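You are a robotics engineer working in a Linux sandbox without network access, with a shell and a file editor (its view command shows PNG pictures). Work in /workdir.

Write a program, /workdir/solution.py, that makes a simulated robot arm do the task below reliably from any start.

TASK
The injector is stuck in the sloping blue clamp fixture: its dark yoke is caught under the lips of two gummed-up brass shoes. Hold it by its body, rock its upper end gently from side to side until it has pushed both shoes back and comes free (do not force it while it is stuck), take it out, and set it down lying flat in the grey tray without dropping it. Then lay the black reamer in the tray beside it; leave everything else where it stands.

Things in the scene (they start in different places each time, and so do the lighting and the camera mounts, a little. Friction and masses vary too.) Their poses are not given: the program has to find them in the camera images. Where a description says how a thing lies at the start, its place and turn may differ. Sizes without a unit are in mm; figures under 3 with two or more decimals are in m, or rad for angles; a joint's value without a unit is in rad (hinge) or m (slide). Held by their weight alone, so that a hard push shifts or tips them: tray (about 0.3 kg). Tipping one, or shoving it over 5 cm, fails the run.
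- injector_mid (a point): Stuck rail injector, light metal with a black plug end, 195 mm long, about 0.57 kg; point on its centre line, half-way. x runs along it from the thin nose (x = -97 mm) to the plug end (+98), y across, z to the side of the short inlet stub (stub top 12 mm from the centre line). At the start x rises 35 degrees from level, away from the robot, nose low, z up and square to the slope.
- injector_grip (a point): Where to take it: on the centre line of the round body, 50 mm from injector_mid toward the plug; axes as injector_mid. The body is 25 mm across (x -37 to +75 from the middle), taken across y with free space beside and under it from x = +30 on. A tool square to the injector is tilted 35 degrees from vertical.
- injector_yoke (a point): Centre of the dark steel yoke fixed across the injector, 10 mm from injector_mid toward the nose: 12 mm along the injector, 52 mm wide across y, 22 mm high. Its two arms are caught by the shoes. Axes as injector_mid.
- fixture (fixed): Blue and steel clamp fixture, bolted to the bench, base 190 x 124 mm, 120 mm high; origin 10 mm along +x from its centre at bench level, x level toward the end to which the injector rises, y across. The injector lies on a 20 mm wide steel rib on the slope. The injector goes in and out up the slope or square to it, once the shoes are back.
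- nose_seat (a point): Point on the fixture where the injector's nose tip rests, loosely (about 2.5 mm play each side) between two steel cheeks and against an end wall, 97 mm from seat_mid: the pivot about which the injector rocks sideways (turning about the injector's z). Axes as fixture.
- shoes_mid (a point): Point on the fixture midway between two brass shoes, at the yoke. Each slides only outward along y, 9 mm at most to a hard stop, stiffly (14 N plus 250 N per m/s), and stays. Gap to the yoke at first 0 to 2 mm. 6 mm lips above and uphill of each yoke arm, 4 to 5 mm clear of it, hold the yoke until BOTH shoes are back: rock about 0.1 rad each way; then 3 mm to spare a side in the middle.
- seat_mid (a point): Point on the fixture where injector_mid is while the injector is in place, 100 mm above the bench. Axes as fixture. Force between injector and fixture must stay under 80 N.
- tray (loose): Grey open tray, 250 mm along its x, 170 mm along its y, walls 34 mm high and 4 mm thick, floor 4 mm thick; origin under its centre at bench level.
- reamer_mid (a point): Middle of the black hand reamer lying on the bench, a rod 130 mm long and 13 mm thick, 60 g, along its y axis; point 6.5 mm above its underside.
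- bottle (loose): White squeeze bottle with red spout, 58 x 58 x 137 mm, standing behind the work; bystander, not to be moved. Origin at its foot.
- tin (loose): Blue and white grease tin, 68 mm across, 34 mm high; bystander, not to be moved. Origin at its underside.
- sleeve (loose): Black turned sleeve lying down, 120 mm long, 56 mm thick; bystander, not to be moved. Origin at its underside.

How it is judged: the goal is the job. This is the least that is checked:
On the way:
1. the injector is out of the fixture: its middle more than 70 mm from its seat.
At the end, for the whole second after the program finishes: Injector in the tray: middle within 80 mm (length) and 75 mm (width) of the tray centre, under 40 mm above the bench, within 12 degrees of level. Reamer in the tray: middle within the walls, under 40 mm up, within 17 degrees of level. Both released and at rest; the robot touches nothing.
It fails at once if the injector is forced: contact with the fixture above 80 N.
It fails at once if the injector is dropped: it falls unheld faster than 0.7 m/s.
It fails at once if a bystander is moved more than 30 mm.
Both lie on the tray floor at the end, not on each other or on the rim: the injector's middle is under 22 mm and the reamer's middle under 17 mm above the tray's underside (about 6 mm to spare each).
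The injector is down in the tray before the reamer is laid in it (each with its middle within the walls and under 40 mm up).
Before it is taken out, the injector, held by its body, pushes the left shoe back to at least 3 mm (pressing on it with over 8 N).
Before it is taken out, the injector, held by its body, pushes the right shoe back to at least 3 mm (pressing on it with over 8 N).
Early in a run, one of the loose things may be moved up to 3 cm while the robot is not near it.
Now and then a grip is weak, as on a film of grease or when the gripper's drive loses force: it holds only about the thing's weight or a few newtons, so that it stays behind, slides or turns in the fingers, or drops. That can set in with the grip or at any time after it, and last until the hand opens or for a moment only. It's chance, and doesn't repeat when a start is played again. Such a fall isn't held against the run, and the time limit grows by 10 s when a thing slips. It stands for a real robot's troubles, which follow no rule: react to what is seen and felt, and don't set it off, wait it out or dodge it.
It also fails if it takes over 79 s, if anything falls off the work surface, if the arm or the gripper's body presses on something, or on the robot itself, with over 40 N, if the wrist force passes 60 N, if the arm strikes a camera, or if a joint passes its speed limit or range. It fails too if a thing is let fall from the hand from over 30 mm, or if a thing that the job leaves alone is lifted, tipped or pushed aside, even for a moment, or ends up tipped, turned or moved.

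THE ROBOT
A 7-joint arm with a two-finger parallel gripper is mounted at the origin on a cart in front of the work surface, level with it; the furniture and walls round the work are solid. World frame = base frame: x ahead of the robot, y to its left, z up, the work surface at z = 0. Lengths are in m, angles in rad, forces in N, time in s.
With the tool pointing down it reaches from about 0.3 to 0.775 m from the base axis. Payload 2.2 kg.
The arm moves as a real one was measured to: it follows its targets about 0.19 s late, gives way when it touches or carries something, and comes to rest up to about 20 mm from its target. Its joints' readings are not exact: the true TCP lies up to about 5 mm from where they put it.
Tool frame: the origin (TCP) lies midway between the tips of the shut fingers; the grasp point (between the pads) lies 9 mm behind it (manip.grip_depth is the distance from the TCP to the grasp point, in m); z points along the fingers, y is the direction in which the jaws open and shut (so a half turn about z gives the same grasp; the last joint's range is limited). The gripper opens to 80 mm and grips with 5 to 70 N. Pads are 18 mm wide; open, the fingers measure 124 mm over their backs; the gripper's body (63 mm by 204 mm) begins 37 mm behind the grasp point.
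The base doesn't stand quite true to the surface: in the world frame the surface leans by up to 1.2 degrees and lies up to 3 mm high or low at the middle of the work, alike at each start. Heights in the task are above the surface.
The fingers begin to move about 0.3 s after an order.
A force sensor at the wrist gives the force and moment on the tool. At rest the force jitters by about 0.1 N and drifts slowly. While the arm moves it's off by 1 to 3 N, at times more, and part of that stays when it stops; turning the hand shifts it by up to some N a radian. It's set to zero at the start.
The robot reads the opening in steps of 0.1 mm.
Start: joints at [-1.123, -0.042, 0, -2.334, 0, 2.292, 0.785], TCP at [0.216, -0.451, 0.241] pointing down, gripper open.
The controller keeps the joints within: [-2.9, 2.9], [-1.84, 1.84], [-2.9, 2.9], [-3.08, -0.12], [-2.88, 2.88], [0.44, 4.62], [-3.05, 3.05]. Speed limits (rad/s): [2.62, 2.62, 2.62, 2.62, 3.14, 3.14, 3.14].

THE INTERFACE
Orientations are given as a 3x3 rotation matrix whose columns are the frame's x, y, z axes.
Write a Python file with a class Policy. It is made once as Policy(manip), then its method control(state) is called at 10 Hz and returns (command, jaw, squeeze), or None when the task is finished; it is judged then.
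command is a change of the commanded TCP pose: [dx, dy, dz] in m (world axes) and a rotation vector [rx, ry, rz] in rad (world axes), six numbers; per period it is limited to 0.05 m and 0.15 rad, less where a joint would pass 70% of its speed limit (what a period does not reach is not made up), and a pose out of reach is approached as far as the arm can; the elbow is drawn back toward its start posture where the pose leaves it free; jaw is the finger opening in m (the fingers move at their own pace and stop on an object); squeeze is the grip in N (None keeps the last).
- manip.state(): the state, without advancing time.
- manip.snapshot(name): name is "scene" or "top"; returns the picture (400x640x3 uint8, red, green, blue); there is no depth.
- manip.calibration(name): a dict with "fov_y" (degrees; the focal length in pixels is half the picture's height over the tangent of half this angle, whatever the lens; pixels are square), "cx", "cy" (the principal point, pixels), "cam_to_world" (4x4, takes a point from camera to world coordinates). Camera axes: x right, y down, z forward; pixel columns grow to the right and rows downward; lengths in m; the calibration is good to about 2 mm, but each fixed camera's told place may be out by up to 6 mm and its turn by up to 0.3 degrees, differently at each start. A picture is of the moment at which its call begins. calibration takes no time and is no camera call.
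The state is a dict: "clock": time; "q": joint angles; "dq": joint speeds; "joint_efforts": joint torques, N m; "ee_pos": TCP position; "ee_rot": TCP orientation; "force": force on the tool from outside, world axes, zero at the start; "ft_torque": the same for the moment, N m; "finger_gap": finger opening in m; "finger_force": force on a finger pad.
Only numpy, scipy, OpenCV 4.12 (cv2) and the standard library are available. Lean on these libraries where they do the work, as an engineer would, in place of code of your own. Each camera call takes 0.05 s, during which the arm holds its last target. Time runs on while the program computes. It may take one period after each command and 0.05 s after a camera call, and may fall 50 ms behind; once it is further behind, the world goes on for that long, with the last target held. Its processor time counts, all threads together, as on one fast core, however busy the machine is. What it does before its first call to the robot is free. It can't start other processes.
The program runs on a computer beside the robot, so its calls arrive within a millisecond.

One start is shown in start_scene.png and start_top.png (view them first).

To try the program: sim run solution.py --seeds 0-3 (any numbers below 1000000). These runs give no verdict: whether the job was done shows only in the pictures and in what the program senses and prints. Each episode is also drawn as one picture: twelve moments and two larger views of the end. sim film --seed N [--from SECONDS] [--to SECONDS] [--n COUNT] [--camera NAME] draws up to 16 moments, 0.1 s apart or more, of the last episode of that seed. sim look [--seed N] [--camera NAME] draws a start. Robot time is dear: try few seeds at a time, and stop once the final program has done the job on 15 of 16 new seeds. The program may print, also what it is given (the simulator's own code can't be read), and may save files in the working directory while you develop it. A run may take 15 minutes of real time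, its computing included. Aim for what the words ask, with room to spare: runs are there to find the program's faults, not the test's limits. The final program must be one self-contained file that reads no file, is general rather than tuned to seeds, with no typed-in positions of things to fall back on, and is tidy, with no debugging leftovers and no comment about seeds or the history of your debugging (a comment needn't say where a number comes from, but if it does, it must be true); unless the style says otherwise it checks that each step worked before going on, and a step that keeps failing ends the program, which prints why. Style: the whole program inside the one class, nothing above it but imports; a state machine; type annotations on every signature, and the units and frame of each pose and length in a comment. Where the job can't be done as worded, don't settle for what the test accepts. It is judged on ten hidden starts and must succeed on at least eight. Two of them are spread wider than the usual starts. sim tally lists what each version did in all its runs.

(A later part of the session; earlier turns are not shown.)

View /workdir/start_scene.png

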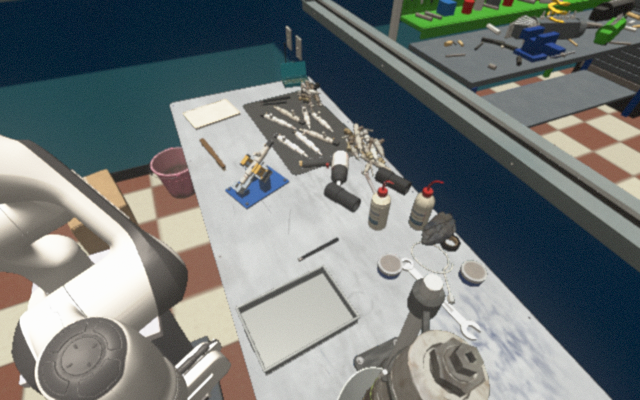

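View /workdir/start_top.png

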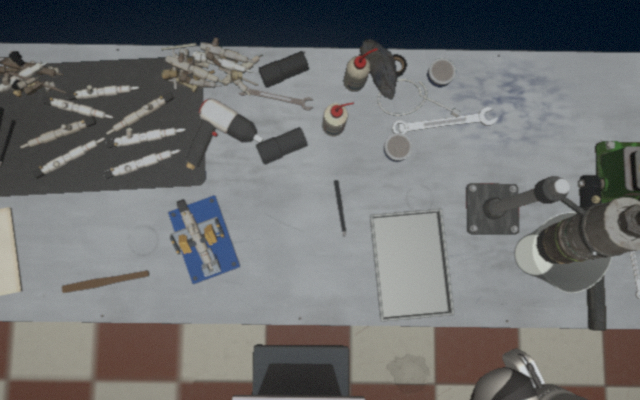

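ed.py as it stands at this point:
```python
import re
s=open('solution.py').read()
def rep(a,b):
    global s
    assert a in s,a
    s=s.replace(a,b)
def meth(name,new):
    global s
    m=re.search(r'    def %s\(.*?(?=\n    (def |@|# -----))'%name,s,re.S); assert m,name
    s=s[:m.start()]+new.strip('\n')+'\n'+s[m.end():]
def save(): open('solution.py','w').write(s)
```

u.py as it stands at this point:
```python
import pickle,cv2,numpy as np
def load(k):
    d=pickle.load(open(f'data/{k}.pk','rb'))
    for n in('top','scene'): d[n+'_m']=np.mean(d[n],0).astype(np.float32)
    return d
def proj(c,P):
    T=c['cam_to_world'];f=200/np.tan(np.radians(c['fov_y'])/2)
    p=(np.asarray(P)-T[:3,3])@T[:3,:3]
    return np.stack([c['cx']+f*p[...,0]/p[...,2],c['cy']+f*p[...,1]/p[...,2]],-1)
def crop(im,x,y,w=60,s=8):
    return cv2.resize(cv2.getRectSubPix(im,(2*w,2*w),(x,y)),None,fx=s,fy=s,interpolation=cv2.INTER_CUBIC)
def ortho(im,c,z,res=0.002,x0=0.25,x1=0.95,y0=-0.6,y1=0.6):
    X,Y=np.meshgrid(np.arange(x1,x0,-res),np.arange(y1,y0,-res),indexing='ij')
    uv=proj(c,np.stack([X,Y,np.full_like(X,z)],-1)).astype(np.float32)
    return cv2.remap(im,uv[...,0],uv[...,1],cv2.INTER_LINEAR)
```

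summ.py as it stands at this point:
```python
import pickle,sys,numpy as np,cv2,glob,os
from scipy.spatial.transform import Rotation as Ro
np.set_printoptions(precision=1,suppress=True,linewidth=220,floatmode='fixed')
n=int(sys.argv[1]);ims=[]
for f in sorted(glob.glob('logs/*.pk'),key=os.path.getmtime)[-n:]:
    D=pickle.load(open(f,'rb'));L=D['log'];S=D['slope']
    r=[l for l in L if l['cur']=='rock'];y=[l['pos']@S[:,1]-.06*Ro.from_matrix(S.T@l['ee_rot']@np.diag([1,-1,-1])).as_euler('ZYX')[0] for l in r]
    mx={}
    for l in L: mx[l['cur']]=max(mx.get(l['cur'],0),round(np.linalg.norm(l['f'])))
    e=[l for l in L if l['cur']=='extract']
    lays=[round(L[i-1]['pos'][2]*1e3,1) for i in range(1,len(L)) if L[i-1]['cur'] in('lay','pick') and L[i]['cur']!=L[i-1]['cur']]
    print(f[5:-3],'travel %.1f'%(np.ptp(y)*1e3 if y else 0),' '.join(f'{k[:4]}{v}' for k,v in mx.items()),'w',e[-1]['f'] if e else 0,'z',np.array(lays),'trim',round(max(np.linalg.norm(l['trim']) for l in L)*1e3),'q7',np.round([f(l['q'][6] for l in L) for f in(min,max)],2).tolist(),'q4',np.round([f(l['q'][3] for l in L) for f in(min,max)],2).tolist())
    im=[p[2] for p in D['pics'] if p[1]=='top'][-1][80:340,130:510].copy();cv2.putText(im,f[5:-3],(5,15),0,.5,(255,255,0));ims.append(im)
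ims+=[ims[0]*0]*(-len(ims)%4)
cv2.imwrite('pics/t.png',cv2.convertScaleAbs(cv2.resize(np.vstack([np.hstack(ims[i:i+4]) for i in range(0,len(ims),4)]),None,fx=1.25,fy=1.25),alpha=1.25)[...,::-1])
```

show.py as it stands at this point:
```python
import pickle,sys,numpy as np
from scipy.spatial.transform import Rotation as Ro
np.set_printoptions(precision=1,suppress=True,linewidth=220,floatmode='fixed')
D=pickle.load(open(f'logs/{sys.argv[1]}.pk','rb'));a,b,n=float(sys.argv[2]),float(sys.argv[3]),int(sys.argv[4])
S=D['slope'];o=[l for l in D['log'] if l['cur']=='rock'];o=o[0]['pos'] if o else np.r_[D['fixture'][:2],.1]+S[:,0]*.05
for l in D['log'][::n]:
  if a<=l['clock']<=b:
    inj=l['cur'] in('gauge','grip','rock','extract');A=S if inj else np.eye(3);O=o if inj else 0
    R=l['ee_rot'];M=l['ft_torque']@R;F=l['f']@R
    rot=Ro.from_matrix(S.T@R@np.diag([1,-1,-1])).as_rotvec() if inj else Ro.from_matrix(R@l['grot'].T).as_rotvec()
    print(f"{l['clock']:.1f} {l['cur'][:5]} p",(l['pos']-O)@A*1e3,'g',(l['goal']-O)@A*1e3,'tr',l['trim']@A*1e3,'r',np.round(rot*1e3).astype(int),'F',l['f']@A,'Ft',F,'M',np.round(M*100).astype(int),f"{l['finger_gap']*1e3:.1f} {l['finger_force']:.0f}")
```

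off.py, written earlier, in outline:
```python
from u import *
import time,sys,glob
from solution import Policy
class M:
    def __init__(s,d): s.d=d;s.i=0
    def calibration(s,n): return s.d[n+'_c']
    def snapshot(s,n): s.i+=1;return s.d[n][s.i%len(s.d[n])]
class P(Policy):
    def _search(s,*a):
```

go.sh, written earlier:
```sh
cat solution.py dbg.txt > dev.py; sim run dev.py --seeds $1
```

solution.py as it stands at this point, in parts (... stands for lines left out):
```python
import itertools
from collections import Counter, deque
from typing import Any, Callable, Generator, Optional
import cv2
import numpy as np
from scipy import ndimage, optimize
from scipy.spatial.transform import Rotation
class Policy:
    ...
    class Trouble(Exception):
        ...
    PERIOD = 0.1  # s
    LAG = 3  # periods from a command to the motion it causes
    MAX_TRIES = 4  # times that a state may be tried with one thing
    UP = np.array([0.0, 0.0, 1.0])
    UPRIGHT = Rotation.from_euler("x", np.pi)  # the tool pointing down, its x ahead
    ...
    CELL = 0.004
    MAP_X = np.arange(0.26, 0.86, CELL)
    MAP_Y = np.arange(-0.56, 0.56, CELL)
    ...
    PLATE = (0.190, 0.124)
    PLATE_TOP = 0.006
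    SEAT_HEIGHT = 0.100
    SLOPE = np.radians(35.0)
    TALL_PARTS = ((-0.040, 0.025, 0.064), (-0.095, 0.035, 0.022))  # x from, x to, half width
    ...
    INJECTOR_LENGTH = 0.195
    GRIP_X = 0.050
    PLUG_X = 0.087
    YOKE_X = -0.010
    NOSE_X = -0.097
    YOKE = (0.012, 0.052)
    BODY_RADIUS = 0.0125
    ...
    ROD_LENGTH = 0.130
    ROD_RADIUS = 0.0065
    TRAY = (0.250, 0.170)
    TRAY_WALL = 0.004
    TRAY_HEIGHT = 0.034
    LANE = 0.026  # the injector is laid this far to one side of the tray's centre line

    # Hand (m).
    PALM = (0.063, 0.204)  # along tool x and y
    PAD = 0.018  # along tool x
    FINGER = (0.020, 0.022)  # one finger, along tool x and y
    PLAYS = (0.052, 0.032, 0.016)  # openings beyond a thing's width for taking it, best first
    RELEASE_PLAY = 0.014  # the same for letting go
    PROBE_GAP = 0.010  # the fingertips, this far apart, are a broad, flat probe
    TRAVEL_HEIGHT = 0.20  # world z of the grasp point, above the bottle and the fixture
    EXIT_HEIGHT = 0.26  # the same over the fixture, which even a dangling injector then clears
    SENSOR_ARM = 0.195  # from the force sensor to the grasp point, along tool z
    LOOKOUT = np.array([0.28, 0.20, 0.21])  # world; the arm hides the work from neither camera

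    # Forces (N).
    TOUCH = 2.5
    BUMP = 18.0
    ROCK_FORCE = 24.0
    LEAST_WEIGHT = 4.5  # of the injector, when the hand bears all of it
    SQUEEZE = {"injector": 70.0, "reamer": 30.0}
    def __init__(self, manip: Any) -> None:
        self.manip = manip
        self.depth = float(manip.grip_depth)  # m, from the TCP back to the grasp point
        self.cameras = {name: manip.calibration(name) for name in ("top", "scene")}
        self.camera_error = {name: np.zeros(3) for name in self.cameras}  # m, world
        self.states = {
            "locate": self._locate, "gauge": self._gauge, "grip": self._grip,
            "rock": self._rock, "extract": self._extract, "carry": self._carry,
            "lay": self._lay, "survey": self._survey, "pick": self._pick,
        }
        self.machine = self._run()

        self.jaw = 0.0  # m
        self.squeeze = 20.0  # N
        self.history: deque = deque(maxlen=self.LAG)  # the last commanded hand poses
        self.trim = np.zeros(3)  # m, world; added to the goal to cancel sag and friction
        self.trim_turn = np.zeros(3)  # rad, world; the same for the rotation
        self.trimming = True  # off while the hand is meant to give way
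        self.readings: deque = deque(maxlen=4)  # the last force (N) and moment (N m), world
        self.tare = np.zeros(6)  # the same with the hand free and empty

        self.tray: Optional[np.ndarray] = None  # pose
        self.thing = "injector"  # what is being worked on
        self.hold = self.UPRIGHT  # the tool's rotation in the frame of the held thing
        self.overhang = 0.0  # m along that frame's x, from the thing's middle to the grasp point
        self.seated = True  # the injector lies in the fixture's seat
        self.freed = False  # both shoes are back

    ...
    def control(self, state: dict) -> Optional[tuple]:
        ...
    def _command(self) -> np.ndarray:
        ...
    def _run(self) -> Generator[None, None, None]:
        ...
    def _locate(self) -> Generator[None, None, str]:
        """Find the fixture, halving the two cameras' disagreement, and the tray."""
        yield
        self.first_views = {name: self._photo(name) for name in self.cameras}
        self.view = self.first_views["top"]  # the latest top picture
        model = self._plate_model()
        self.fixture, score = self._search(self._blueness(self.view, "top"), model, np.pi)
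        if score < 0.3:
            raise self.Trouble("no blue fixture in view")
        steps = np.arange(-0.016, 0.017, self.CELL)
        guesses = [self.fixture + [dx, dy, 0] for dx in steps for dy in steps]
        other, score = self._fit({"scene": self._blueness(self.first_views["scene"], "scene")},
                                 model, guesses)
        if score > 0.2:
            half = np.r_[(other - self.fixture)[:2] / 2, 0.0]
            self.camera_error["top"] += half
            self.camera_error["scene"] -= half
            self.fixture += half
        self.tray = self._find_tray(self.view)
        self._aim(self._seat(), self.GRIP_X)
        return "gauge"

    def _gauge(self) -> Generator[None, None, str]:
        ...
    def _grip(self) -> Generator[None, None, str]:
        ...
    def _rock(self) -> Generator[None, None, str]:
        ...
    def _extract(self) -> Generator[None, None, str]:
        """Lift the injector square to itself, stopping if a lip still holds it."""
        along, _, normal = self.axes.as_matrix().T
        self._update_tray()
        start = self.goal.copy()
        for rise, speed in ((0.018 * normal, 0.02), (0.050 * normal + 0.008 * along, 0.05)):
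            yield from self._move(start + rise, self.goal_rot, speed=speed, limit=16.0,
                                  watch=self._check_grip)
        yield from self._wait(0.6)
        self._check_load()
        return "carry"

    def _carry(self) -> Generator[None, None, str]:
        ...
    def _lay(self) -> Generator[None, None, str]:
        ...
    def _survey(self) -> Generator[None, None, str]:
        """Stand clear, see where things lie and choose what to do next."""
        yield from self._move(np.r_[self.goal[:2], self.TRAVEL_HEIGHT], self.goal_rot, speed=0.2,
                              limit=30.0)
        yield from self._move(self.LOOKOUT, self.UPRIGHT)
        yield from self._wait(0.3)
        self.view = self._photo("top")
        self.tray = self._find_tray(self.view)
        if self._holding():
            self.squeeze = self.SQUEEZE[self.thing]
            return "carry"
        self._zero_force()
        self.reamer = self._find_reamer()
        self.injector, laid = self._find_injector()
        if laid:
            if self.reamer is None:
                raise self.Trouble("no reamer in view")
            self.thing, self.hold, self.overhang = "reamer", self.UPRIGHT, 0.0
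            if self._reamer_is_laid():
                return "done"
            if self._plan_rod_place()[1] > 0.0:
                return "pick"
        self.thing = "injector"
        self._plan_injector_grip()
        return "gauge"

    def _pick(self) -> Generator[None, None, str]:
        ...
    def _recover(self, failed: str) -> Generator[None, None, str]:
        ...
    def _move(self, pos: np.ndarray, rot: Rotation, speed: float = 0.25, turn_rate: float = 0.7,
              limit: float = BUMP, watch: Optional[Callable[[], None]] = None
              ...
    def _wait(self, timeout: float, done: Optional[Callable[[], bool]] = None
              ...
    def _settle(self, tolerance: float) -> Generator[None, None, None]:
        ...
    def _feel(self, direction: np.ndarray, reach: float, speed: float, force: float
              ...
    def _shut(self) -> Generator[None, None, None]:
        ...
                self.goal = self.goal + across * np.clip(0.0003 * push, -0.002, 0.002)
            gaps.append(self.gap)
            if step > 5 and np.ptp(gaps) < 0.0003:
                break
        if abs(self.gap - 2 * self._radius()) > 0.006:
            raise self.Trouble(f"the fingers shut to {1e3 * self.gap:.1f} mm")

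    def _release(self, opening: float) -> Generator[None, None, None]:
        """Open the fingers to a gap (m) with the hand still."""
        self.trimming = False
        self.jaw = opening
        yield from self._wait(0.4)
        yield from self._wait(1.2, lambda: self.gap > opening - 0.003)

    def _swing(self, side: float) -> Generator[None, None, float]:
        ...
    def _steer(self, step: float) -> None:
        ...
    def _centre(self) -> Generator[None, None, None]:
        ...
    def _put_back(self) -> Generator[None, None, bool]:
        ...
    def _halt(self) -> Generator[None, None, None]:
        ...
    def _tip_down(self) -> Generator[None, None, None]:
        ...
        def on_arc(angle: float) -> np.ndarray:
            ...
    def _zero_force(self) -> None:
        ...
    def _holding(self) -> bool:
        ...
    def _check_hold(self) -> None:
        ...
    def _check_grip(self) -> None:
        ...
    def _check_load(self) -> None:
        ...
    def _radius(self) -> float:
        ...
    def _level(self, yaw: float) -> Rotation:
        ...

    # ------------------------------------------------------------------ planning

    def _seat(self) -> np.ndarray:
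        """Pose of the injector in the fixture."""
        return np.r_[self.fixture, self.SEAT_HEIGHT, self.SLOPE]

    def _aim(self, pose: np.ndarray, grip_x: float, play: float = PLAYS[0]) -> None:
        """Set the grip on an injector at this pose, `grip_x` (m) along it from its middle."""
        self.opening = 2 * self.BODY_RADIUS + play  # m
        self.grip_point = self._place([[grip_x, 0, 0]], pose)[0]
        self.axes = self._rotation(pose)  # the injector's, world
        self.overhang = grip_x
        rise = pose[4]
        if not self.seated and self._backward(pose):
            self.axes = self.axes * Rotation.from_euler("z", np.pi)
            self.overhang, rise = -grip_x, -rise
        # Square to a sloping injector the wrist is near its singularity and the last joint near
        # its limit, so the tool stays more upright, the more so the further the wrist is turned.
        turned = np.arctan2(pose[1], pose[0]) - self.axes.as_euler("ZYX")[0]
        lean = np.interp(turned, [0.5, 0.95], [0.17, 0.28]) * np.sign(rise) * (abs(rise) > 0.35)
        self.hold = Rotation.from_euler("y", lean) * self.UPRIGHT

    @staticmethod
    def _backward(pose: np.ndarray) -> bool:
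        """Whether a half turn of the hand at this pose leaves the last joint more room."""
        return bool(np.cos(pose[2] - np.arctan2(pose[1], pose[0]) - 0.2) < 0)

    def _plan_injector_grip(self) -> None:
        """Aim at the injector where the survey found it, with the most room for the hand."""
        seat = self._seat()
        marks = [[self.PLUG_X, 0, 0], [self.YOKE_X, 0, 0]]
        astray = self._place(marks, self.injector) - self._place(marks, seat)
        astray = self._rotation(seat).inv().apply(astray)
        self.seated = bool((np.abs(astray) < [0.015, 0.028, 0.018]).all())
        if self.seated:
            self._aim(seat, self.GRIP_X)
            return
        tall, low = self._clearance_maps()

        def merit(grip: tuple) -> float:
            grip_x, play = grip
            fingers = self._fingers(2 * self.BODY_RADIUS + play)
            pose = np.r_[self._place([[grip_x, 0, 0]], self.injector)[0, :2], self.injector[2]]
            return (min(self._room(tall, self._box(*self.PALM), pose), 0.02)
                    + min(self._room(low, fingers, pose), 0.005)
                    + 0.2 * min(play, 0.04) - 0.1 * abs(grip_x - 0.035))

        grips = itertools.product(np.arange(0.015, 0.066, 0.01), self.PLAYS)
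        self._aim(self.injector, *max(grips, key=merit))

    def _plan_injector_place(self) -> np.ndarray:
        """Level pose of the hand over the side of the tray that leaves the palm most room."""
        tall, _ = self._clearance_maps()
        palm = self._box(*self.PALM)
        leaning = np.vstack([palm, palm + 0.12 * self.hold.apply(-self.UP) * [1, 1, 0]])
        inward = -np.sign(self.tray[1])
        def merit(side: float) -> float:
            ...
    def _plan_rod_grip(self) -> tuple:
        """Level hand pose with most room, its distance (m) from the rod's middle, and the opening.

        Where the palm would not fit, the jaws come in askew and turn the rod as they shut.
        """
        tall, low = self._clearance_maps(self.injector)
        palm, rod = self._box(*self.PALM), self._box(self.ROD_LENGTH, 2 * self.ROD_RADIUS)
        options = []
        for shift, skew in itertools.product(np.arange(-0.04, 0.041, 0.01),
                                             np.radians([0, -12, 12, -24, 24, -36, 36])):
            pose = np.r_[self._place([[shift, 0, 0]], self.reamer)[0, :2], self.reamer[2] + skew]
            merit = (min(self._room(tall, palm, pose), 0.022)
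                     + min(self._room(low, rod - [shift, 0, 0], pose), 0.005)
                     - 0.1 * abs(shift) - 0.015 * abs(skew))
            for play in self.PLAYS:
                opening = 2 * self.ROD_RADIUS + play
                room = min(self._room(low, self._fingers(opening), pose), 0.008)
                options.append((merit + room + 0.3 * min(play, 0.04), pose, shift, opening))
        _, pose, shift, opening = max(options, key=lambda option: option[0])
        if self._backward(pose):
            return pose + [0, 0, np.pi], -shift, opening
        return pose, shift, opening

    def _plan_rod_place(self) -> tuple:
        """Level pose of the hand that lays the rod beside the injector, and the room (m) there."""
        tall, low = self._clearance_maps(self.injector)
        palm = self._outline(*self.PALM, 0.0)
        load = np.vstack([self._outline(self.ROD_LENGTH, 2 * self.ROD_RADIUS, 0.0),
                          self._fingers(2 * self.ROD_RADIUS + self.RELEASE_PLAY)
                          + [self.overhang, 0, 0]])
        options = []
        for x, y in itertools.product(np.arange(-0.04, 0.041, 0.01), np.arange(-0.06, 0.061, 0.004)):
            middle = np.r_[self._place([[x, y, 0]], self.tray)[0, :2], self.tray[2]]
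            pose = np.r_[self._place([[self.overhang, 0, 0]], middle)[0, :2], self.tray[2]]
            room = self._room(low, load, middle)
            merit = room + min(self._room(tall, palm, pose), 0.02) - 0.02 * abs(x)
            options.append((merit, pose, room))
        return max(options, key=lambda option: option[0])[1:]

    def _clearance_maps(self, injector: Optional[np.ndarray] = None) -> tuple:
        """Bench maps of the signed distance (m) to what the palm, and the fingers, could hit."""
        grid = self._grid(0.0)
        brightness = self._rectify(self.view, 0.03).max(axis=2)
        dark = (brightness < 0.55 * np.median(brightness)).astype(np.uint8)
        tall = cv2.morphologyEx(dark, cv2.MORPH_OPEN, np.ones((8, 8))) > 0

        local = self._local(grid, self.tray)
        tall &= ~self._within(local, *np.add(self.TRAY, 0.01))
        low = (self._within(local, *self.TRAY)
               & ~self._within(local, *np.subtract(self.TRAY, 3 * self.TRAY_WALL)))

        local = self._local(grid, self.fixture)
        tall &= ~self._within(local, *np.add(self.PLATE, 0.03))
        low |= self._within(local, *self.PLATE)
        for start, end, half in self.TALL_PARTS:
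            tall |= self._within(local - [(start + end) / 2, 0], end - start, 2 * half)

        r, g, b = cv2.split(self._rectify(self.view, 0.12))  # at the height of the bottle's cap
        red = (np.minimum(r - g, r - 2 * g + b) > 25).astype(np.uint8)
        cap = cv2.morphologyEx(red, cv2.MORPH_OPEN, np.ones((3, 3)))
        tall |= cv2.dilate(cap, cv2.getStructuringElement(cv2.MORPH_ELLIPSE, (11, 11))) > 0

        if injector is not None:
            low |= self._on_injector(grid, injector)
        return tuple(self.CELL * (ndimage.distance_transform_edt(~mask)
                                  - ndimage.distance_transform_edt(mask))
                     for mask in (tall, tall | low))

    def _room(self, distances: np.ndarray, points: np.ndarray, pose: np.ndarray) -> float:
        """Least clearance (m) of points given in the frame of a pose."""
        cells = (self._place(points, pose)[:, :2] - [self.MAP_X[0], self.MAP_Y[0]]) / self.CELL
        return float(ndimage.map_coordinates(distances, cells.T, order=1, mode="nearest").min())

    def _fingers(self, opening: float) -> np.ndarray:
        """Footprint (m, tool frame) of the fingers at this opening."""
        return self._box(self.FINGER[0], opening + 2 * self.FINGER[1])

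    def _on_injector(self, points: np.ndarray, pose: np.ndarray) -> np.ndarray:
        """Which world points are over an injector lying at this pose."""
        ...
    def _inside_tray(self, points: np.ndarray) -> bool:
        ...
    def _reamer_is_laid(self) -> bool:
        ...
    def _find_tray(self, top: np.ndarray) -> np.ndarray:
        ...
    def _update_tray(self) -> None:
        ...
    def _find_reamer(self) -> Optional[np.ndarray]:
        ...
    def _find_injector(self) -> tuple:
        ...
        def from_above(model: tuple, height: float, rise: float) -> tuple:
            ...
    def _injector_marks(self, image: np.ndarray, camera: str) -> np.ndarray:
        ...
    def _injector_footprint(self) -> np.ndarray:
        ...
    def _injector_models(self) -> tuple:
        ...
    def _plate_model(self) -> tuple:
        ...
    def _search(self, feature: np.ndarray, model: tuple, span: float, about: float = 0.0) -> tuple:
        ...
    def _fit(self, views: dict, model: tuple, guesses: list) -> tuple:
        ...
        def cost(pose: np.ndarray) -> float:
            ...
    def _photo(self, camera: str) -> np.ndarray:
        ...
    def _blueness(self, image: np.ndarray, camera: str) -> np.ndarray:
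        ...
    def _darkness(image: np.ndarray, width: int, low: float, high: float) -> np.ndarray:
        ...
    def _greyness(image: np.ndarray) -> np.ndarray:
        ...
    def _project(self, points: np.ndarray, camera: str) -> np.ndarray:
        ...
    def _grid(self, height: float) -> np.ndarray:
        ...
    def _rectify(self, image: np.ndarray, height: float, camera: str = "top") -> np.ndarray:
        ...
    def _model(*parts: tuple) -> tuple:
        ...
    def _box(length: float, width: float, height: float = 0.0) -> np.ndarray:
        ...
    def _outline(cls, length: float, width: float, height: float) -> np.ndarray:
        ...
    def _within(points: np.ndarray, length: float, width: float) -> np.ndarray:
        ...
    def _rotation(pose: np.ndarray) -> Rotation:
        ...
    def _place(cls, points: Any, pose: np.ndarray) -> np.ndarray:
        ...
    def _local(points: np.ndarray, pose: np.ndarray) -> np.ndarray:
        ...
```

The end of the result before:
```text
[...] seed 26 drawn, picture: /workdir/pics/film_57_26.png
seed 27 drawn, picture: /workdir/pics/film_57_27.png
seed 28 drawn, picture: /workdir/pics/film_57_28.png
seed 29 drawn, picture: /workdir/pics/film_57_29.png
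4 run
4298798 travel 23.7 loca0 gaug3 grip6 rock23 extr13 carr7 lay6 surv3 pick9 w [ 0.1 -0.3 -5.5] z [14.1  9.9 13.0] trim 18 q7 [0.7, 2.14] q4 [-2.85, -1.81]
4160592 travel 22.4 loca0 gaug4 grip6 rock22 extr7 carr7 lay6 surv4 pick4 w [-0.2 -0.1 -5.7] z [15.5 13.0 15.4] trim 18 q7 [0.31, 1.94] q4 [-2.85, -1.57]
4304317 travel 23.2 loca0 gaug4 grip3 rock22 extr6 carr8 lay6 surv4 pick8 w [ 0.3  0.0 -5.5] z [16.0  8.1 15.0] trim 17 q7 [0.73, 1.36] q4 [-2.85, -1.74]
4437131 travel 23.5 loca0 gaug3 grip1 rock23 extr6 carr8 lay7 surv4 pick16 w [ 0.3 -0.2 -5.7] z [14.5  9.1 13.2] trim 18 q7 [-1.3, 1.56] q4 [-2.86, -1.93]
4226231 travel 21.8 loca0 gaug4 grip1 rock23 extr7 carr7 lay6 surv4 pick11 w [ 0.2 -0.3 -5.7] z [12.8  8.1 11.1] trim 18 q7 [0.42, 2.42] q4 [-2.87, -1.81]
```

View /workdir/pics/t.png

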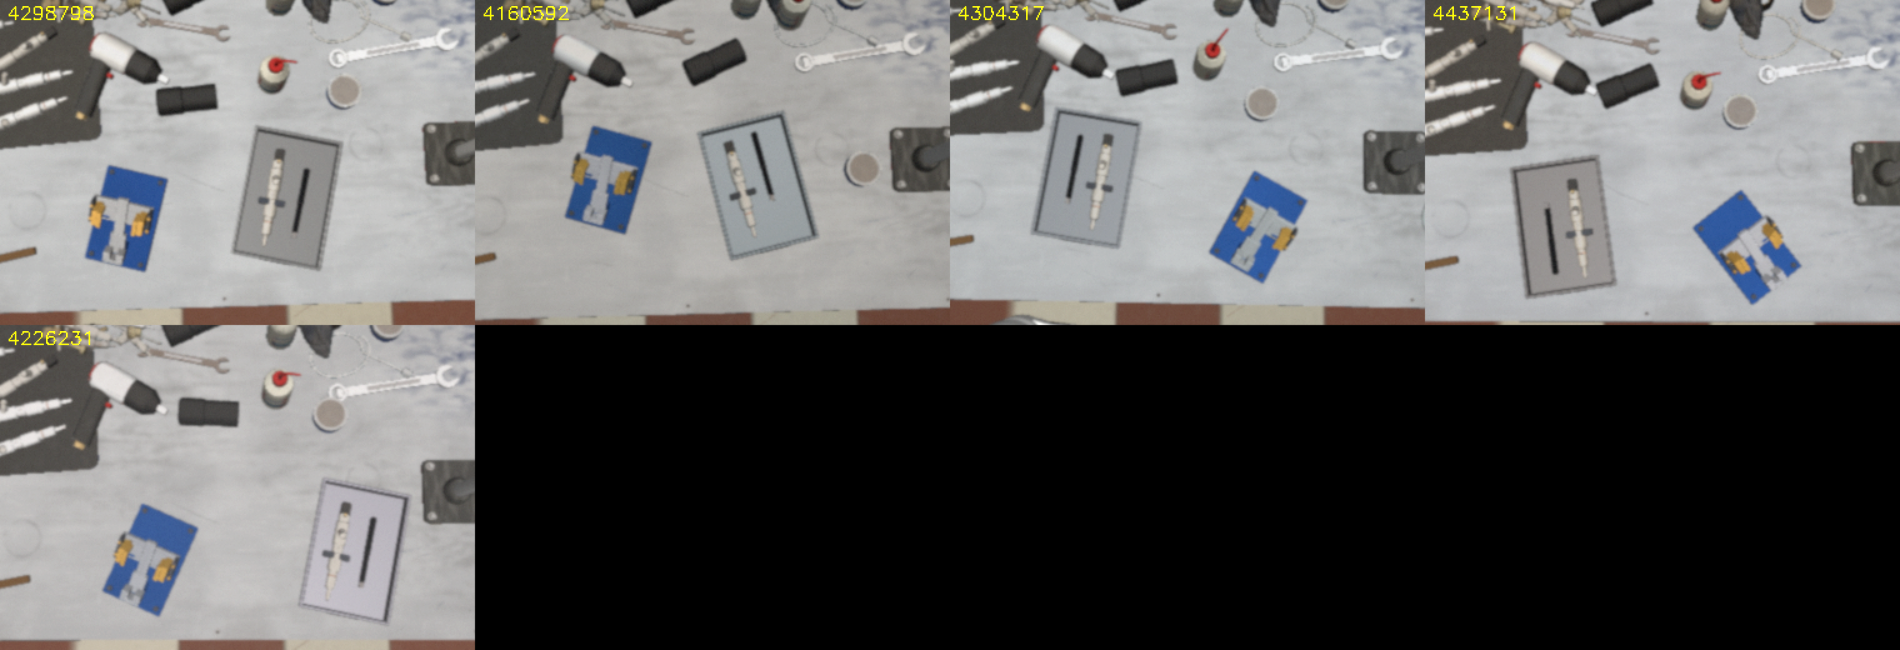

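```bash
cd /workdir; python3 - <<'E'
from ed import *
rep('''        self._update_tray()
        start =''','''        start =''')
rep('''        self._check_load()
''','''        self._check_load()
        self._update_tray()
''')
save()
from u import *
for s in range(12,36):
    im=cv2.resize(cv2.imread(f'pics/look_{s-9}.png')[...,::-1].astype(np.float32),(640,400))
    print(s,min(range(12,36),key=lambda k:np.abs(load(k)['top_m']-im).mean()),end='; ')
E
```

```text
12 21; 13 32; 14 17; 15 19; 16 16; 17 27; 18 14; 19 20; 20 35; 21 30; 22 34; 23 23; 24 31; 25 22; 26 18; 27 24; 28 15; 29 29; 30 12; 31 13; 32 25; 33 28; 34 33; 35 26;
```

```bash
cd /workdir; for s in 35 20 22 23 17 30 5; do sh go.sh $s-$s | grep -v "^1 run\|drawn\|printed"; done; python3 summ.py 7
```

View /workdir/pics/t.png

```text
seed 35: ran (54.93 s, 1.02 s of it while the program computed)
  peaks (forces smoothed over 0.04 s; joint_speed as a share of its limit): {'wrist_N': 22.49, 'joint_speed': 0.53}
    tag 4389919
    The injector and the reamer lie in the tray.
    locate@0.0 <496,164,-10:0.53> <595,-278,-12:0.75> [537.  151.9 128.7] gauge@0.1 [538.7 151.6 126.1] grip@8.7 rock@13.2 [539.4 155.6 126.1] extract@20.4 <596,-274,-13:0.75> carry@22.6 lay@26.5 survey@31.7 <596,-274,-12:0.75> <527,-58,87:0.91> <588,-297,-13:0.89> INJ[ 588. -297.  -13.   16.    0.]True pick@35.5 carry@42.8 lay@45.6 survey@49.8 <596,-274,-13:0.75> <592,-237,-13:0.91> <588,-297,-13:0.89> INJ[ 588. -297.  -13.   16.    0.]True
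seed 20: ran (48.53 s, 0.82 s of it while the program computed)
  peaks (forces smoothed over 0.04 s; joint_speed as a share of its limit): {'wrist_N': 21.88, 'joint_speed': 0.47}
    tag 4503160
    The injector and the reamer lie in the tray.
    locate@0.0 <529,-198,-6:0.53> <533,157,14:0.69> [ 571.2 -200.8  128.7] gauge@0.1 [ 573.2 -201.   125.8] grip@6.7 rock@10.2 [ 573.5 -198.5  125.8] extract@17.9 <515,150,14:0.70> carry@20.1 lay@23.4 survey@28.6 <515,150,14:0.69> <446,-39,-9:0.93> <518,126,12:0.74> INJ[518. 126.  12.  16.   0.]True pick@31.1 carry@37.9 lay@40.3 survey@44.4 <515,150,14:0.70> <535,187,14:0.94> <518,126,12:0.74> INJ[518. 126.  12.  16.   0.]True
seed 22: ran (48.58 s, 0.78 s of it while the program computed)
  peaks (forces smoothed over 0.04 s; joint_speed as a share of its limit): {'wrist_N': 22.74, 'joint_speed': 0.44}
    tag 4463140
    The injector and the reamer lie in the tray.
    locate@0.0 <557,-311,6:0.52> <514,147,2:0.81> [ 595.6 -305.   128.7] gauge@0.1 [ 598.9 -304.6  123.9] grip@6.9 rock@10.4 [ 599.1 -306.1  123.9] extract@17.8 <503,158,1:0.82> carry@20.0 lay@23.7 survey@28.6 <504,158,1:0.82> <529,-79,-25:0.92> <501,129,2:0.91> INJ[501. 129.   2.  16.   0.]True pick@31.1 carry@38.0 lay@40.5 survey@44.6 <504,158,1:0.82> <520,187,2:0.91> <501,129,2:0.91> INJ[501. 129.   2.  16.   0.]True
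seed 23: ran (48.88 s, 0.78 s of it while the program computed)
  peaks (forces smoothed over 0.04 s; joint_speed as a share of its limit): {'wrist_N': 22.21, 'joint_speed': 0.46}
    tag 4282874
    The injector and the reamer lie in the tray.
    locate@0.0 <529,-276,2:0.53> <510,136,-2:0.66> [ 569.6 -272.6  128.7] gauge@0.1 [ 572.1 -272.5  125.2] grip@6.7 rock@10.2 [ 572.1 -274.   125.2] extract@17.7 <510,135,-2:0.66> carry@19.9 lay@23.4 survey@28.6 <510,135,-2:0.66> <625,-17,47:0.93> <507,105,-2:0.90> INJ[507. 105.  -2.  16.   0.]True pick@31.1 carry@38.0 lay@40.7 survey@44.8 <510,135,-2:0.67> <537,162,-3:0.94> <507,105,-2:0.90> INJ[507. 105.  -2.  16.   0.]True
seed 17: ran (74.31 s, 1.71 s of it while the program computed)
  peaks (forces smoothed over 0.04 s; joint_speed as a share of its limit): {'wrist_N': 22.12, 'joint_speed': 0.5}
    tag 4413989
    40.0 s, pick: the fingers shut to 0.5 mm
    49.6 s, pick: the fingers shut to 0.5 mm
    59.1 s, pick: the fingers shut to 0.5 mm
    68.7 s, pick: the fingers shut to 0.5 mm
    Giving up at 'pick' with the reamer: the fingers shut to 0.5 mm.
    locate@0.0 <506,152,-3:0.51> <502,-222,3:0.84> [549.9 149.3 128.7] gauge@0.1 [552.1 149.2 125.6] grip@8.6 rock@13.1 [552.1 148.7 125.6] extract@20.3 <502,-222,3:0.84> carry@22.5 lay@25.8 survey@31.0 <502,-222,3:0.84> <537,37,23:0.92> <499,-193,4:0.90> INJ[ 499. -193.    4.   16.    0.]True pick@34.3 survey@41.6 <502,-222,3:0.83> <538,36,21:0.93> <499,-193,4:0.90> INJ[ 499. -193.    4.   16.    0.]True pick@44.0 survey@51.1 <502,-222,3:0.84> <538,34,19:0.93> <499,-193,4:0.90> INJ[ 499. -193.    4.   16.    0.]True pick@53.4 survey@60.6 <502,-222,3:0.84> <538,33,17:0.93> <499,-193,4:0.90> INJ[ 499. -193.    4.   16.    0.]True pick@63.0 survey@70.2 <502,-222,3:0.83> <537,31,15:0.93> <499,-193,4:0.90> INJ[ 499. -193.    4.   16.    0.]True
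seed 30: ran (54.24 s, 0.74 s of it while the program computed)
  peaks (forces smoothed over 0.04 s; joint_speed as a share of its limit): {'wrist_N': 22.18, 'joint_speed': 0.51}
    tag 4103109
    The injector and the reamer lie in the tray.
    locate@0.0 <475,222,16:0.54> <579,-290,4:0.78> [519.9 234.8 128.7] gauge@0.1 [521.7 235.3 126.1] grip@7.8 rock@12.3 [520.9 238.  126.1] extract@19.8 <578,-287,4:0.78> carry@22.1 lay@26.3 survey@31.5 <579,-288,4:0.77> <466,19,-50:0.94> <578,-308,4:0.86> INJ[ 578. -308.    4.   16.    0.]True pick@35.3 carry@42.0 lay@44.8 survey@49.0 <579,-288,4:0.77> <608,-247,4:0.94> <578,-308,4:0.85> INJ[ 578. -308.    4.   16.    0.]True
seed 5: ran (51.66 s, 0.76 s of it while the program computed)
  peaks (forces smoothed over 0.04 s; joint_speed as a share of its limit): {'wrist_N': 22.47, 'joint_speed': 0.42}
    tag 4188961
    The injector and the reamer lie in the tray.
    locate@0.0 <555,149,-20:0.53> <548,-135,5:0.75> [591.5 133.4 128.7] gauge@0.1 [592.7 133.  126.9] grip@7.6 rock@11.1 [593.1 134.2 126.9] extract@18.1 <568,-148,5:0.74> carry@20.4 lay@23.4 survey@28.6 <567,-148,5:0.74> <481,30,-37:0.91> <561,-118,4:0.91> INJ[ 561. -118.    4.   16.    0.]True pick@31.8 carry@39.1 lay@42.5 survey@46.6 <567,-148,5:0.74> <594,-175,3:0.89> <561,-118,4:0.91> INJ[ 561. -118.    4.   16.    0.]True
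4389919 travel 22.7 loca0 gaug4 grip2 rock22 extr6 carr8 lay6 surv3 pick8 w [-0.1 -0.4 -5.7] z [16.2  9.5 13.0] trim 15 q7 [0.5, 2.11] q4 [-2.85, -1.23]
4503160 travel 22.7 loca0 gaug4 grip5 rock22 extr7 carr7 lay6 surv3 pick7 w [ 0.3  0.2 -5.7] z [14.8  7.0 13.6] trim 18 q7 [0.19, 1.36] q4 [-2.85, -1.79]
4463140 travel 22.2 loca0 gaug4 grip2 rock23 extr6 carr7 lay6 surv3 pick14 w [-0.2 -0.3 -5.3] z [15.2  9.1 14.1] trim 19 q7 [-0.23, 1.36] q4 [-2.85, -1.5]
4282874 travel 22.9 loca0 gaug4 grip2 rock22 extr6 carr7 lay14 surv3 pick10 w [-0.1 -0.1 -5.9] z [14.4 11.4 17.4] trim 18 q7 [-0.21, 1.36] q4 [-2.85, -1.68]
4413989 travel 21.8 loca0 gaug4 grip1 rock22 extr7 carr8 lay6 surv4 pick5 w [-0.3  0.0 -5.3] z [14.6 35.2 30.0 30.0 29.9] trim 15 q7 [0.36, 1.9] q4 [-2.86, -1.91]
4103109 travel 22.8 loca0 gaug4 grip3 rock22 extr6 carr7 lay6 surv4 pick11 w [ 0.1  0.5 -5.2] z [14.9  8.3 13.4] trim 17 q7 [0.24, 1.74] q4 [-2.85, -1.31]
4188961 travel 23.7 loca0 gaug4 grip2 rock22 extr7 carr7 lay8 surv4 pick9 w [ 0.0  0.2 -6.0] z [15.2  9.0 14.6] trim 19 q7 [0.42, 2.09] q4 [-2.86, -1.69]
```

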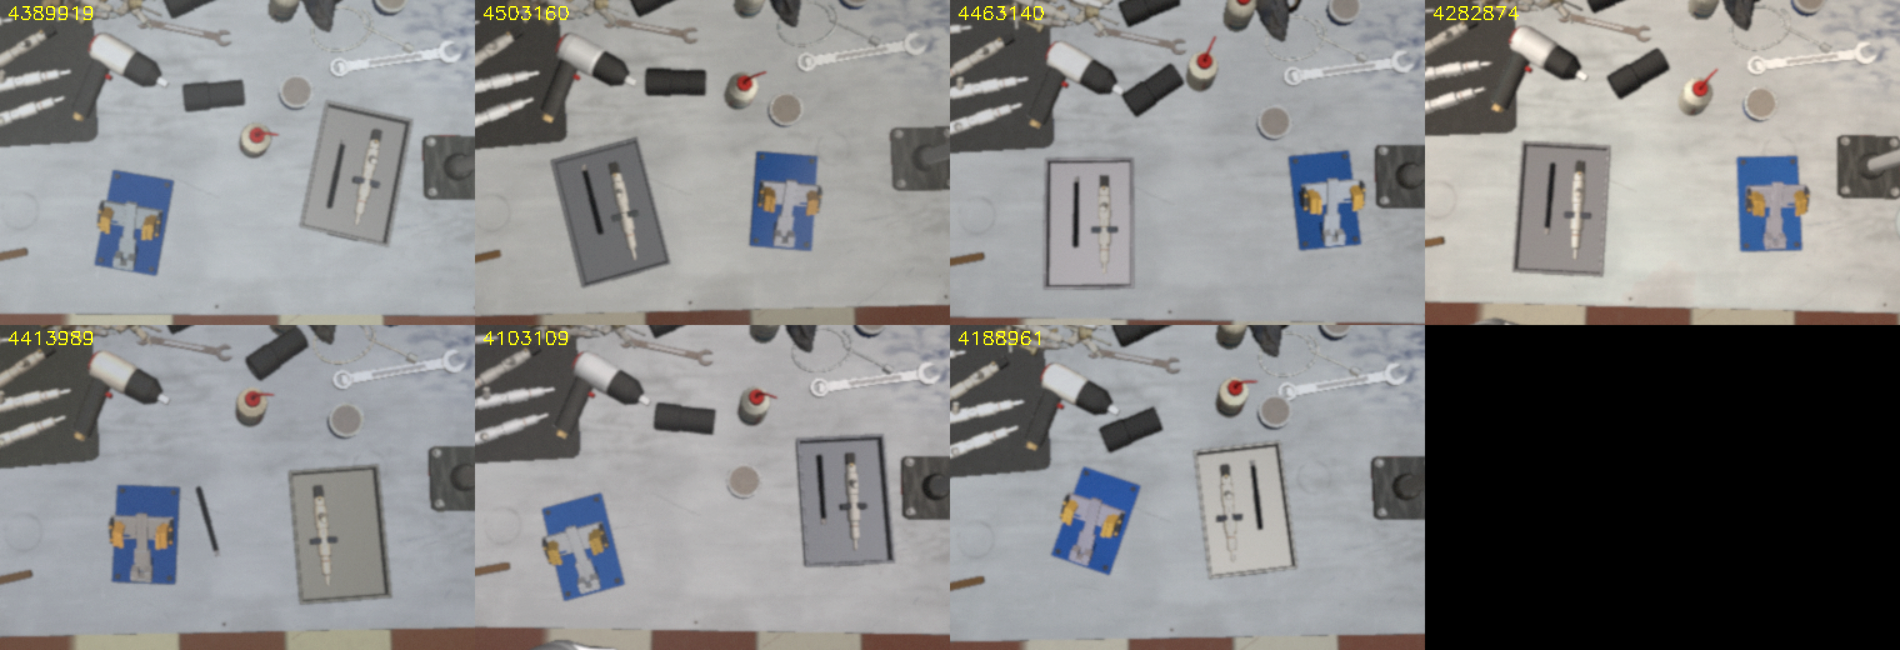

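```bash
cd /workdir; python3 show.py 4413989 37 40.2 2 | cut -c1-180; python3 show.py 4413989 47 49.8 2 | cut -c1-180; echo; python3 show.py 4282874 42.6 45 2 | cut -c1-180; sim film --seed 17 --from 48 --to 49.6 --n 2; sim film --seed 17 --from 48 --to 49.6 --n 2 --camera top; python3 -c "
import pickle,numpy as np
D=pickle.load(open('logs/4413989.pk','rb'));l=D['log'][485];print(D['fixture'],l['pos'],np.degrees(np.arctan2(l['ee_rot'][1,0],l['ee_rot'][0,0])))"
```

```text
37.1 pick p [570.4  52.2 174.5] g [574.2  52.2 122.5] tr [ 1.7 -0.5  2.5] r [  3  13 -11] F [-0.4 -0.9  0.8] Ft [-0.2  0.9 -0.8] M [2 1 0] 29.0 0
37.3 pick p [572.5  52.3 143.3] g [574.2  52.2  86.6] tr [ 1.7 -0.5  2.5] r [  4  15 -10] F [ 0.8 -0.3 -0.2] Ft [0.8 0.1 0.2] M [1 2 1] 29.0 0
37.5 pick p [572.5  51.8 106.0] g [574.2  52.2  55.5] tr [ 1.7 -0.5  2.5] r [  5  16 -11] F [ 1.6  0.5 -0.7] Ft [ 1.4 -0.9  0.7] M [2 2 1] 29.0 0
37.7 pick p [569.8  51.4  71.0] g [574.2  52.2  34.3] tr [ 1.7 -0.5  2.5] r [  5  18 -11] F [-0.6 -0.2 -0.6] Ft [-0.5  0.3  0.6] M [1 1 1] 29.0 0
37.9 pick p [568.1  51.4  44.9] g [574.2  52.2  26.8] tr [ 4.1 -0.2  1.9] r [  5  21 -11] F [-0.6 -0.9 -0.9] Ft [-0.4  1.1  0.9] M [1 2 0] 29.0 0
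38.1 pick p [569.7  51.5  31.1] g [574.2  52.2  26.8] tr [5.8 0.1 0.9] r [  5  20 -10] F [-0.5 -0.1 -0.1] Ft [-0.4  0.2  0.1] M [2 0 1] 29.0 0
38.3 pick p [573.6  52.0  28.3] g [574.2  52.2  26.8] tr [6.1 0.2 0.2] r [ 4 14 -8] F [ 0.4 -0.5  0.2] Ft [ 0.5  0.4 -0.2] M [3 4 0] 29.0 0
38.5 pick p [575.1  52.4  28.7] g [574.2  52.2  24.0] tr [ 5.5  0.1 -0.7] r [ 2  9 -6] F [-0.0 -0.3 -0.2] Ft [0.0 0.3 0.2] M [2 0 2] 29.0 0
38.7 pick p [575.6  52.5  27.3] g [574.2  52.2  21.2] tr [ 4.9 -0.0 -1.4] r [ 2  5 -4] F [ 0.1 -0.2 -0.4] Ft [0.1 0.2 0.4] M [1 1 1] 29.0 0
38.9 pick p [575.1  52.3  23.4] g [574.2  52.2  18.4] tr [ 4.6 -0.1 -1.7] r [ 1  3 -3] F [ 0.3 -0.4  0.4] Ft [ 0.4  0.3 -0.4] M [ 3 -1  1] 29.0 0
39.1 pick p [575.1  52.1  21.0] g [574.2  52.2  26.0] tr [ 4.5 -0.1 -1.7] r [ 0  1 -2] F [-1.0 -0.2  3.7] Ft [-0.9  0.4 -3.7] M [-10 -30   1] 29.0 2
39.3 pick p [575.5  52.2  21.2] g [574.2  52.2  26.0] tr [ 4.5 -0.1 -1.7] r [ 0  1 -1] F [ 0.0 -0.4  0.8] Ft [ 0.1  0.3 -0.8] M [ -3 -11   1] 29.0 0
39.5 pick p [575.7  52.1  21.4] g [574.2  52.2  26.0] tr [ 4.5 -0.1 -1.7] r [ 0  0 -1] F [ 0.2 -0.5  0.4] Ft [ 0.3  0.4 -0.4] M [-4 -4  0] 22.8 0
39.7 pick p [576.5  52.5  21.9] g [574.2  52.2  26.0] tr [ 4.5 -0.1 -1.7] r [ 0 -2  0] F [ 0.1 -0.4 -0.1] Ft [0.1 0.3 0.1] M [ 4 -2  1] 3.5 0
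39.9 pick p [576.5  52.4  21.9] g [574.2  52.2  26.0] tr [ 4.5 -0.1 -1.7] r [ 0 -2  1] F [ 0.2 -0.4 -0.2] Ft [0.3 0.3 0.2] M [3 0 2] 0.5 0
40.1 pick p [576.5  52.3  21.9] g [574.2  52.2  26.0] tr [ 4.5 -0.1 -1.7] r [-1 -2  1] F [ 0.1 -0.1 -0.1] Ft [0.1 0.1 0.1] M [ 3 -3  0] 0.5 0
47.1 pick p [564.4  46.9 106.3] g [565.8  46.9  55.5] tr [1.2 1.5 2.7] r [-12  19   0] F [ 1.1  0.1 -1.0] Ft [ 1.1 -0.4  1.0] M [5 3 0] 29.0 0
47.3 pick p [561.7  46.6  71.3] g [565.8  46.9  34.3] tr [1.2 1.5 2.7] r [-12  21   1] F [ 0.4  0.4 -1.6] Ft [ 0.3 -0.5  1.5] M [5 0 0] 29.0 0
47.5 pick p [559.5  46.4  45.1] g [565.8  46.9  26.8] tr [3.7 1.7 2.0] r [-13  23   1] F [ 0.9  0.6 -0.5] Ft [ 0.7 -0.8  0.4] M [4 1 1] 29.0 0
47.7 pick p [561.1  46.6  31.3] g [565.8  46.9  26.8] tr [5.5 1.9 0.8] r [-12  23   1] F [ 1.4 -0.2 -0.5] Ft [ 1.5 -0.2  0.5] M [3 1 1] 29.0 0
47.9 pick p [565.1  46.9  28.3] g [565.8  46.9  26.8] tr [5.8 1.9 0.2] r [-8 16  1] F [ 0.8 -0.4  0.2] Ft [ 0.9  0.2 -0.3] M [4 2 1] 29.0 0
48.1 pick p [566.8  46.8  28.7] g [565.8  46.9  24.0] tr [ 5.3  1.9 -0.7] r [-5 10  0] F [ 1.0 -0.2 -0.4] Ft [ 1.1 -0.0  0.4] M [2 1 0] 29.0 0
48.3 pick p [567.3  47.0  27.3] g [565.8  46.9  21.2] tr [ 4.6  1.8 -1.5] r [-3  6  0] F [ 0.8 -0.6 -0.6] Ft [0.9 0.3 0.6] M [ 4 -1  0] 29.0 0
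48.5 pick p [566.9  47.2  23.4] g [565.8  46.9  18.4] tr [ 4.1  1.7 -1.8] r [-1  4  0] F [ 0.9 -0.3 -0.1] Ft [0.9 0.1 0.1] M [ 1 -1  1] 29.0 0
48.7 pick p [566.9  47.0  20.8] g [565.8  46.9  25.8] tr [ 4.0  1.7 -1.7] r [-1  2 -1] F [-0.1 -0.4  4.5] Ft [-0.0  0.4 -4.5] M [-12 -32   1] 29.0 2
48.9 pick p [567.2  47.0  21.0] g [565.8  46.9  25.8] tr [ 4.0  1.7 -1.7] r [ 0  1 -1] F [ 0.5 -0.4  1.1] Ft [ 0.6  0.3 -1.1] M [ -3 -13   2] 29.0 1
49.1 pick p [567.3  46.9  21.1] g [565.8  46.9  25.8] tr [ 4.0  1.7 -1.7] r [ 1  1 -1] F [ 0.7 -0.6  0.6] Ft [ 0.8  0.4 -0.6] M [-7 -3  0] 22.8 0
49.3 pick p [568.2  47.7  21.7] g [565.8  46.9  25.8] tr [ 4.0  1.7 -1.7] r [ 2 -1 -1] F [0.9 0.0 0.1] Ft [ 0.9 -0.3 -0.1] M [ 5 -1  0] 3.5 0
49.5 pick p [568.2  47.7  21.7] g [565.8  46.9  25.8] tr [ 4.0  1.7 -1.7] r [ 2 -1 -1] F [ 0.9 -0.0  0.1] Ft [ 0.9 -0.2 -0.1] M [ 6 -3  0] 0.5 0
49.7 pick p [568.2  47.7  21.7] g [565.8  46.9  25.8] tr [ 4.0  1.7 -1.7] r [ 3 -1 -1] F [ 1.0 -0.0  0.1] Ft [ 1.0 -0.2 -0.1] M [ 4 -3  1] 0.5 0

42.7 lay p [519.2 161.7  43.2] g [530.7 165.9  29.0] tr [-0.0 -0.8  3.4] r [ 1 -3  1] F [ 0.9 -0.7 -1.0] Ft [0.9 0.7 1.0] M [ 3 -3 -2] 10.7 30
42.9 lay p [520.4 162.0  32.8] g [530.7 165.9  29.0] tr [4.0 0.8 1.5] r [0 0 0] F [ 0.3 -0.2 -0.7] Ft [0.3 0.2 0.7] M [ 3 -6 -2] 10.7 30
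43.1 lay p [527.6 164.3  31.3] g [530.7 165.9  29.0] tr [5.3 1.5 0.3] r [ 2 -7  0] F [ 0.9 -0.7 -0.8] Ft [0.9 0.7 0.8] M [ 4 -1 -3] 10.7 30
43.3 lay p [531.0 165.4  30.4] g [530.7 165.9  25.4] tr [ 4.9  1.7 -0.1] r [  3 -10   0] F [ 0.9 -0.6 -0.6] Ft [0.9 0.6 0.6] M [ 4  0 -2] 10.7 30
43.5 lay p [531.2 165.4  27.8] g [530.7 165.9  21.8] tr [ 4.7  1.9 -0.3] r [ 2 -7  0] F [ 1.5 -0.6 -0.4] Ft [1.5 0.5 0.4] M [ 3 -2 -3] 10.7 30
43.7 lay p [530.6 165.2  24.0] g [530.7 165.9  18.2] tr [ 4.8  2.3 -0.4] r [ 1 -2  0] F [ 1.2 -0.7 -0.3] Ft [1.2 0.7 0.3] M [ 4 -3 -2] 10.7 30
43.9 lay p [530.3 165.1  20.2] g [530.7 165.9  14.6] tr [ 5.0  2.6 -0.5] r [-1  2  0] F [ 0.9 -0.7  0.4] Ft [ 0.9  0.7 -0.4] M [ 3 -2 -3] 10.7 30
44.1 lay p [531.5 165.5  19.4] g [530.7 165.9  11.0] tr [ 4.6  2.8 -2.0] r [-1  1 -1] F [ 0.1 -0.8  2.7] Ft [ 0.1  0.8 -2.7] M [ 2  2 -1] 10.7 30
44.3 lay p [532.1 165.7  18.1] g [530.7 165.9  18.1] tr [ 4.3  2.9 -3.1] r [ 0 -2 -1] F [-0.6 -0.8  4.5] Ft [-0.5  0.8 -4.5] M [ 0  4 -1] 10.7 30
44.5 lay p [533.0 166.0  17.6] g [530.7 165.9  18.1] tr [ 4.3  2.9 -3.1] r [ 1 -5 -1] F [ 0.3 -0.5  3.7] Ft [ 0.3  0.5 -3.7] M [-1  2 -1] 10.7 30
44.7 lay p [533.1 166.0  17.4] g [530.7 165.9  18.1] tr [ 4.3  2.9 -3.1] r [ 1 -5 -1] F [ 0.5 -0.5  0.2] Ft [ 0.5  0.5 -0.2] M [ 4 -1 -3] 16.9 0
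44.9 surve p [532.5 165.8  16.4] g [530.7 165.9  35.5] tr [ 4.3  2.9 -3.1] r [ 1 -3 -1] F [ 0.9 -0.6  0.1] Ft [ 0.9  0.6 -0.1] M [ 2 -3 -3] 26.7 0
picture: /workdir/pics/part_5_17.png
picture: /workdir/pics/part_6_17.png
[ 0.5090309   0.15116593 -0.05760538] [0.56823596 0.04775296 0.02168312] -14.77092001330182
```

```bash
cd /workdir; python3 - <<'E'
from ed import *
rep('''                     - 0.1 * abs(shift) - 0.015 * abs(skew))
            for play in self.PLAYS:
                opening = 2 * self.ROD_RADIUS + play
                room = min(self._room(low, self._fingers(opening), pose), 0.008)
                options.append((merit + room + 0.3 * min(play, 0.04), pose, shift, opening))
        _, pose, shift, opening = max(options, key=lambda option: option[0])
''','''                     - 0.1 * abs(shift) - 0.015 * abs(skew) - 0.015 * self._times_tried(pose))
            width = (2 * self.ROD_RADIUS + self.PAD * abs(np.sin(skew))) / np.cos(skew)
            for play in (0.044, 0.036, 0.028, 0.020):
                room = min(self._room(low, self._fingers(width + play), pose), 0.006)
                options.append((merit + room + 0.7 * min(play, 0.036) + 0.1 * play,
                                pose, shift, width + play))
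        _, pose, shift, opening = max(options, key=lambda option: option[0])
        self.tried.append(pose)
''')
rep('''    def _plan_rod_place''','''    def _times_tried(self, pose: np.ndarray) -> int:
        """How often a thing has been taken with the hand at about this level pose."""
        return sum(np.allclose(pose, other, rtol=0, atol=(0.012, 0.012, 0.3)) for other in self.tried)

    def _plan_rod_place''')
rep('''        self.seated = True  #''','''        self.tried: list = []  # level hand poses at which lying things have been taken
        self.seated = True  #''')
rep('''        low |= self._within(local, *self.PLATE)
''','''        low |= self._within(local, *np.subtract(self.PLATE, 0.016))  # only the thin tips reach it
''')
meth('_plan_injector_grip','''
    def _plan_injector_grip(self) -> None:
        """Aim at the injector where the survey found it, with the most room for the hand."""
        seat = self._seat()
        marks = [[self.PLUG_X, 0, 0], [self.YOKE_X, 0, 0]]
        astray = self._place(marks, self.injector) - self._place(marks, seat)
        astray = self._rotation(seat).inv().apply(astray)
        self.seated = bool((np.abs(astray) < [0.015, 0.028, 0.018]).all())
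        if self.seated:
            self._aim(seat, self.GRIP_X, self.SEAT_OPENING)
            return
        tall, low = self._clearance_maps()
        options = []
        for grip_x, play in itertools.product(np.arange(0.015, 0.066, 0.01), (0.044, 0.032, 0.020)):
            pose = np.r_[self._place([[grip_x, 0, 0]], self.injector)[0, :2], self.injector[2]]
            opening = 2 * self.BODY_RADIUS + play
            merit = (min(self._room(tall, self._box(*self.PALM), pose), 0.02)
                     + min(self._room(low, self._fingers(opening), pose), 0.005)
                     + 0.3 * play - 0.1 * abs(grip_x - 0.035) - 0.01 * self._times_tried(pose))
            options.append((merit, pose, grip_x, opening))
        _, pose, grip_x, opening = max(options, key=lambda option: option[0])
        self.tried.append(pose)
        self._aim(self.injector, grip_x, opening)
''')
rep('''    PLAYS = (0.052, 0.032, 0.016)  # openings beyond a thing's width for taking it, best first
    RELEASE_PLAY = 0.014  # the same for letting go
''','''    SEAT_OPENING = 0.078  # for taking the injector in the fixture
    RELEASE_PLAY = 0.014  # opening beyond a thing's width on letting go
''')
rep("play: float = PLAYS[0]","opening: float")
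rep("        self.opening = 2 * self.BODY_RADIUS + play  # m\n","        self.opening = opening  # m, of the fingers as they come in\n")
rep("self._aim(self._seat(), self.GRIP_X)","self._aim(self._seat(), self.GRIP_X, self.SEAT_OPENING)")
save()
E
cat > off3.py <<'E'
from off import *
for k in range(36):
    d=load(k);p=P(M(d));p.sc=[];list(p._locate());p.reamer=p._find_reamer();p.injector=np.r_[p.tray,0,0];t=time.process_time();pose,sh,op=p._plan_rod_grip();t=time.process_time()-t;tall,low=p._clearance_maps()
    print(k,round(sh,2),round(np.degrees(pose[2]-p.reamer[2])),round(op,3),round(p._room(tall,p._box(*p.PALM),pose),3),round(p._room(low,p._fingers(op),pose),3),round(t,2))
E
OMP_NUM_THREADS=1 python3 off3.py | column -c 160; sh go.sh 17-17
```

```text
seed 17: ran (52.67 s, 0.87 s of it while the program computed)
  peaks (forces smoothed over 0.04 s; joint_speed as a share of its limit): {'wrist_N': 22.2, 'joint_speed': 0.5}
  printed:
    tag 4413989
    The injector and the reamer lie in the tray.
    locate@0.0 <506,152,-3:0.51> <502,-222,3:0.84> [549.9 149.3 128.7] gauge@0.1 [552.1 149.2 125.6] grip@8.6 rock@13.1 [552.1 148.7 125.6] extract@20.2 <502,-222,3:0.84> carry@22.4 lay@25.7 survey@30.9 <502,-222,3:0.84> <537,37,23:0.93> <500,-193,4:0.91> INJ[ 500. -193.    4.   16.    0.]True pick@34.2 carry@40.3 lay@42.9 survey@47.6 <502,-222,3:0.83> <552,-247,4:0.89> <499,-193,4:0.91> INJ[ 499. -193.    4.   16.    0.]True
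seed 17 drawn, picture: /workdir/pics/film_65_17.png
1 run
bash: column: command not found
Exception ignored on flushing sys.stdout:
BrokenPipeError: [Errno 32] Broken pipe
```

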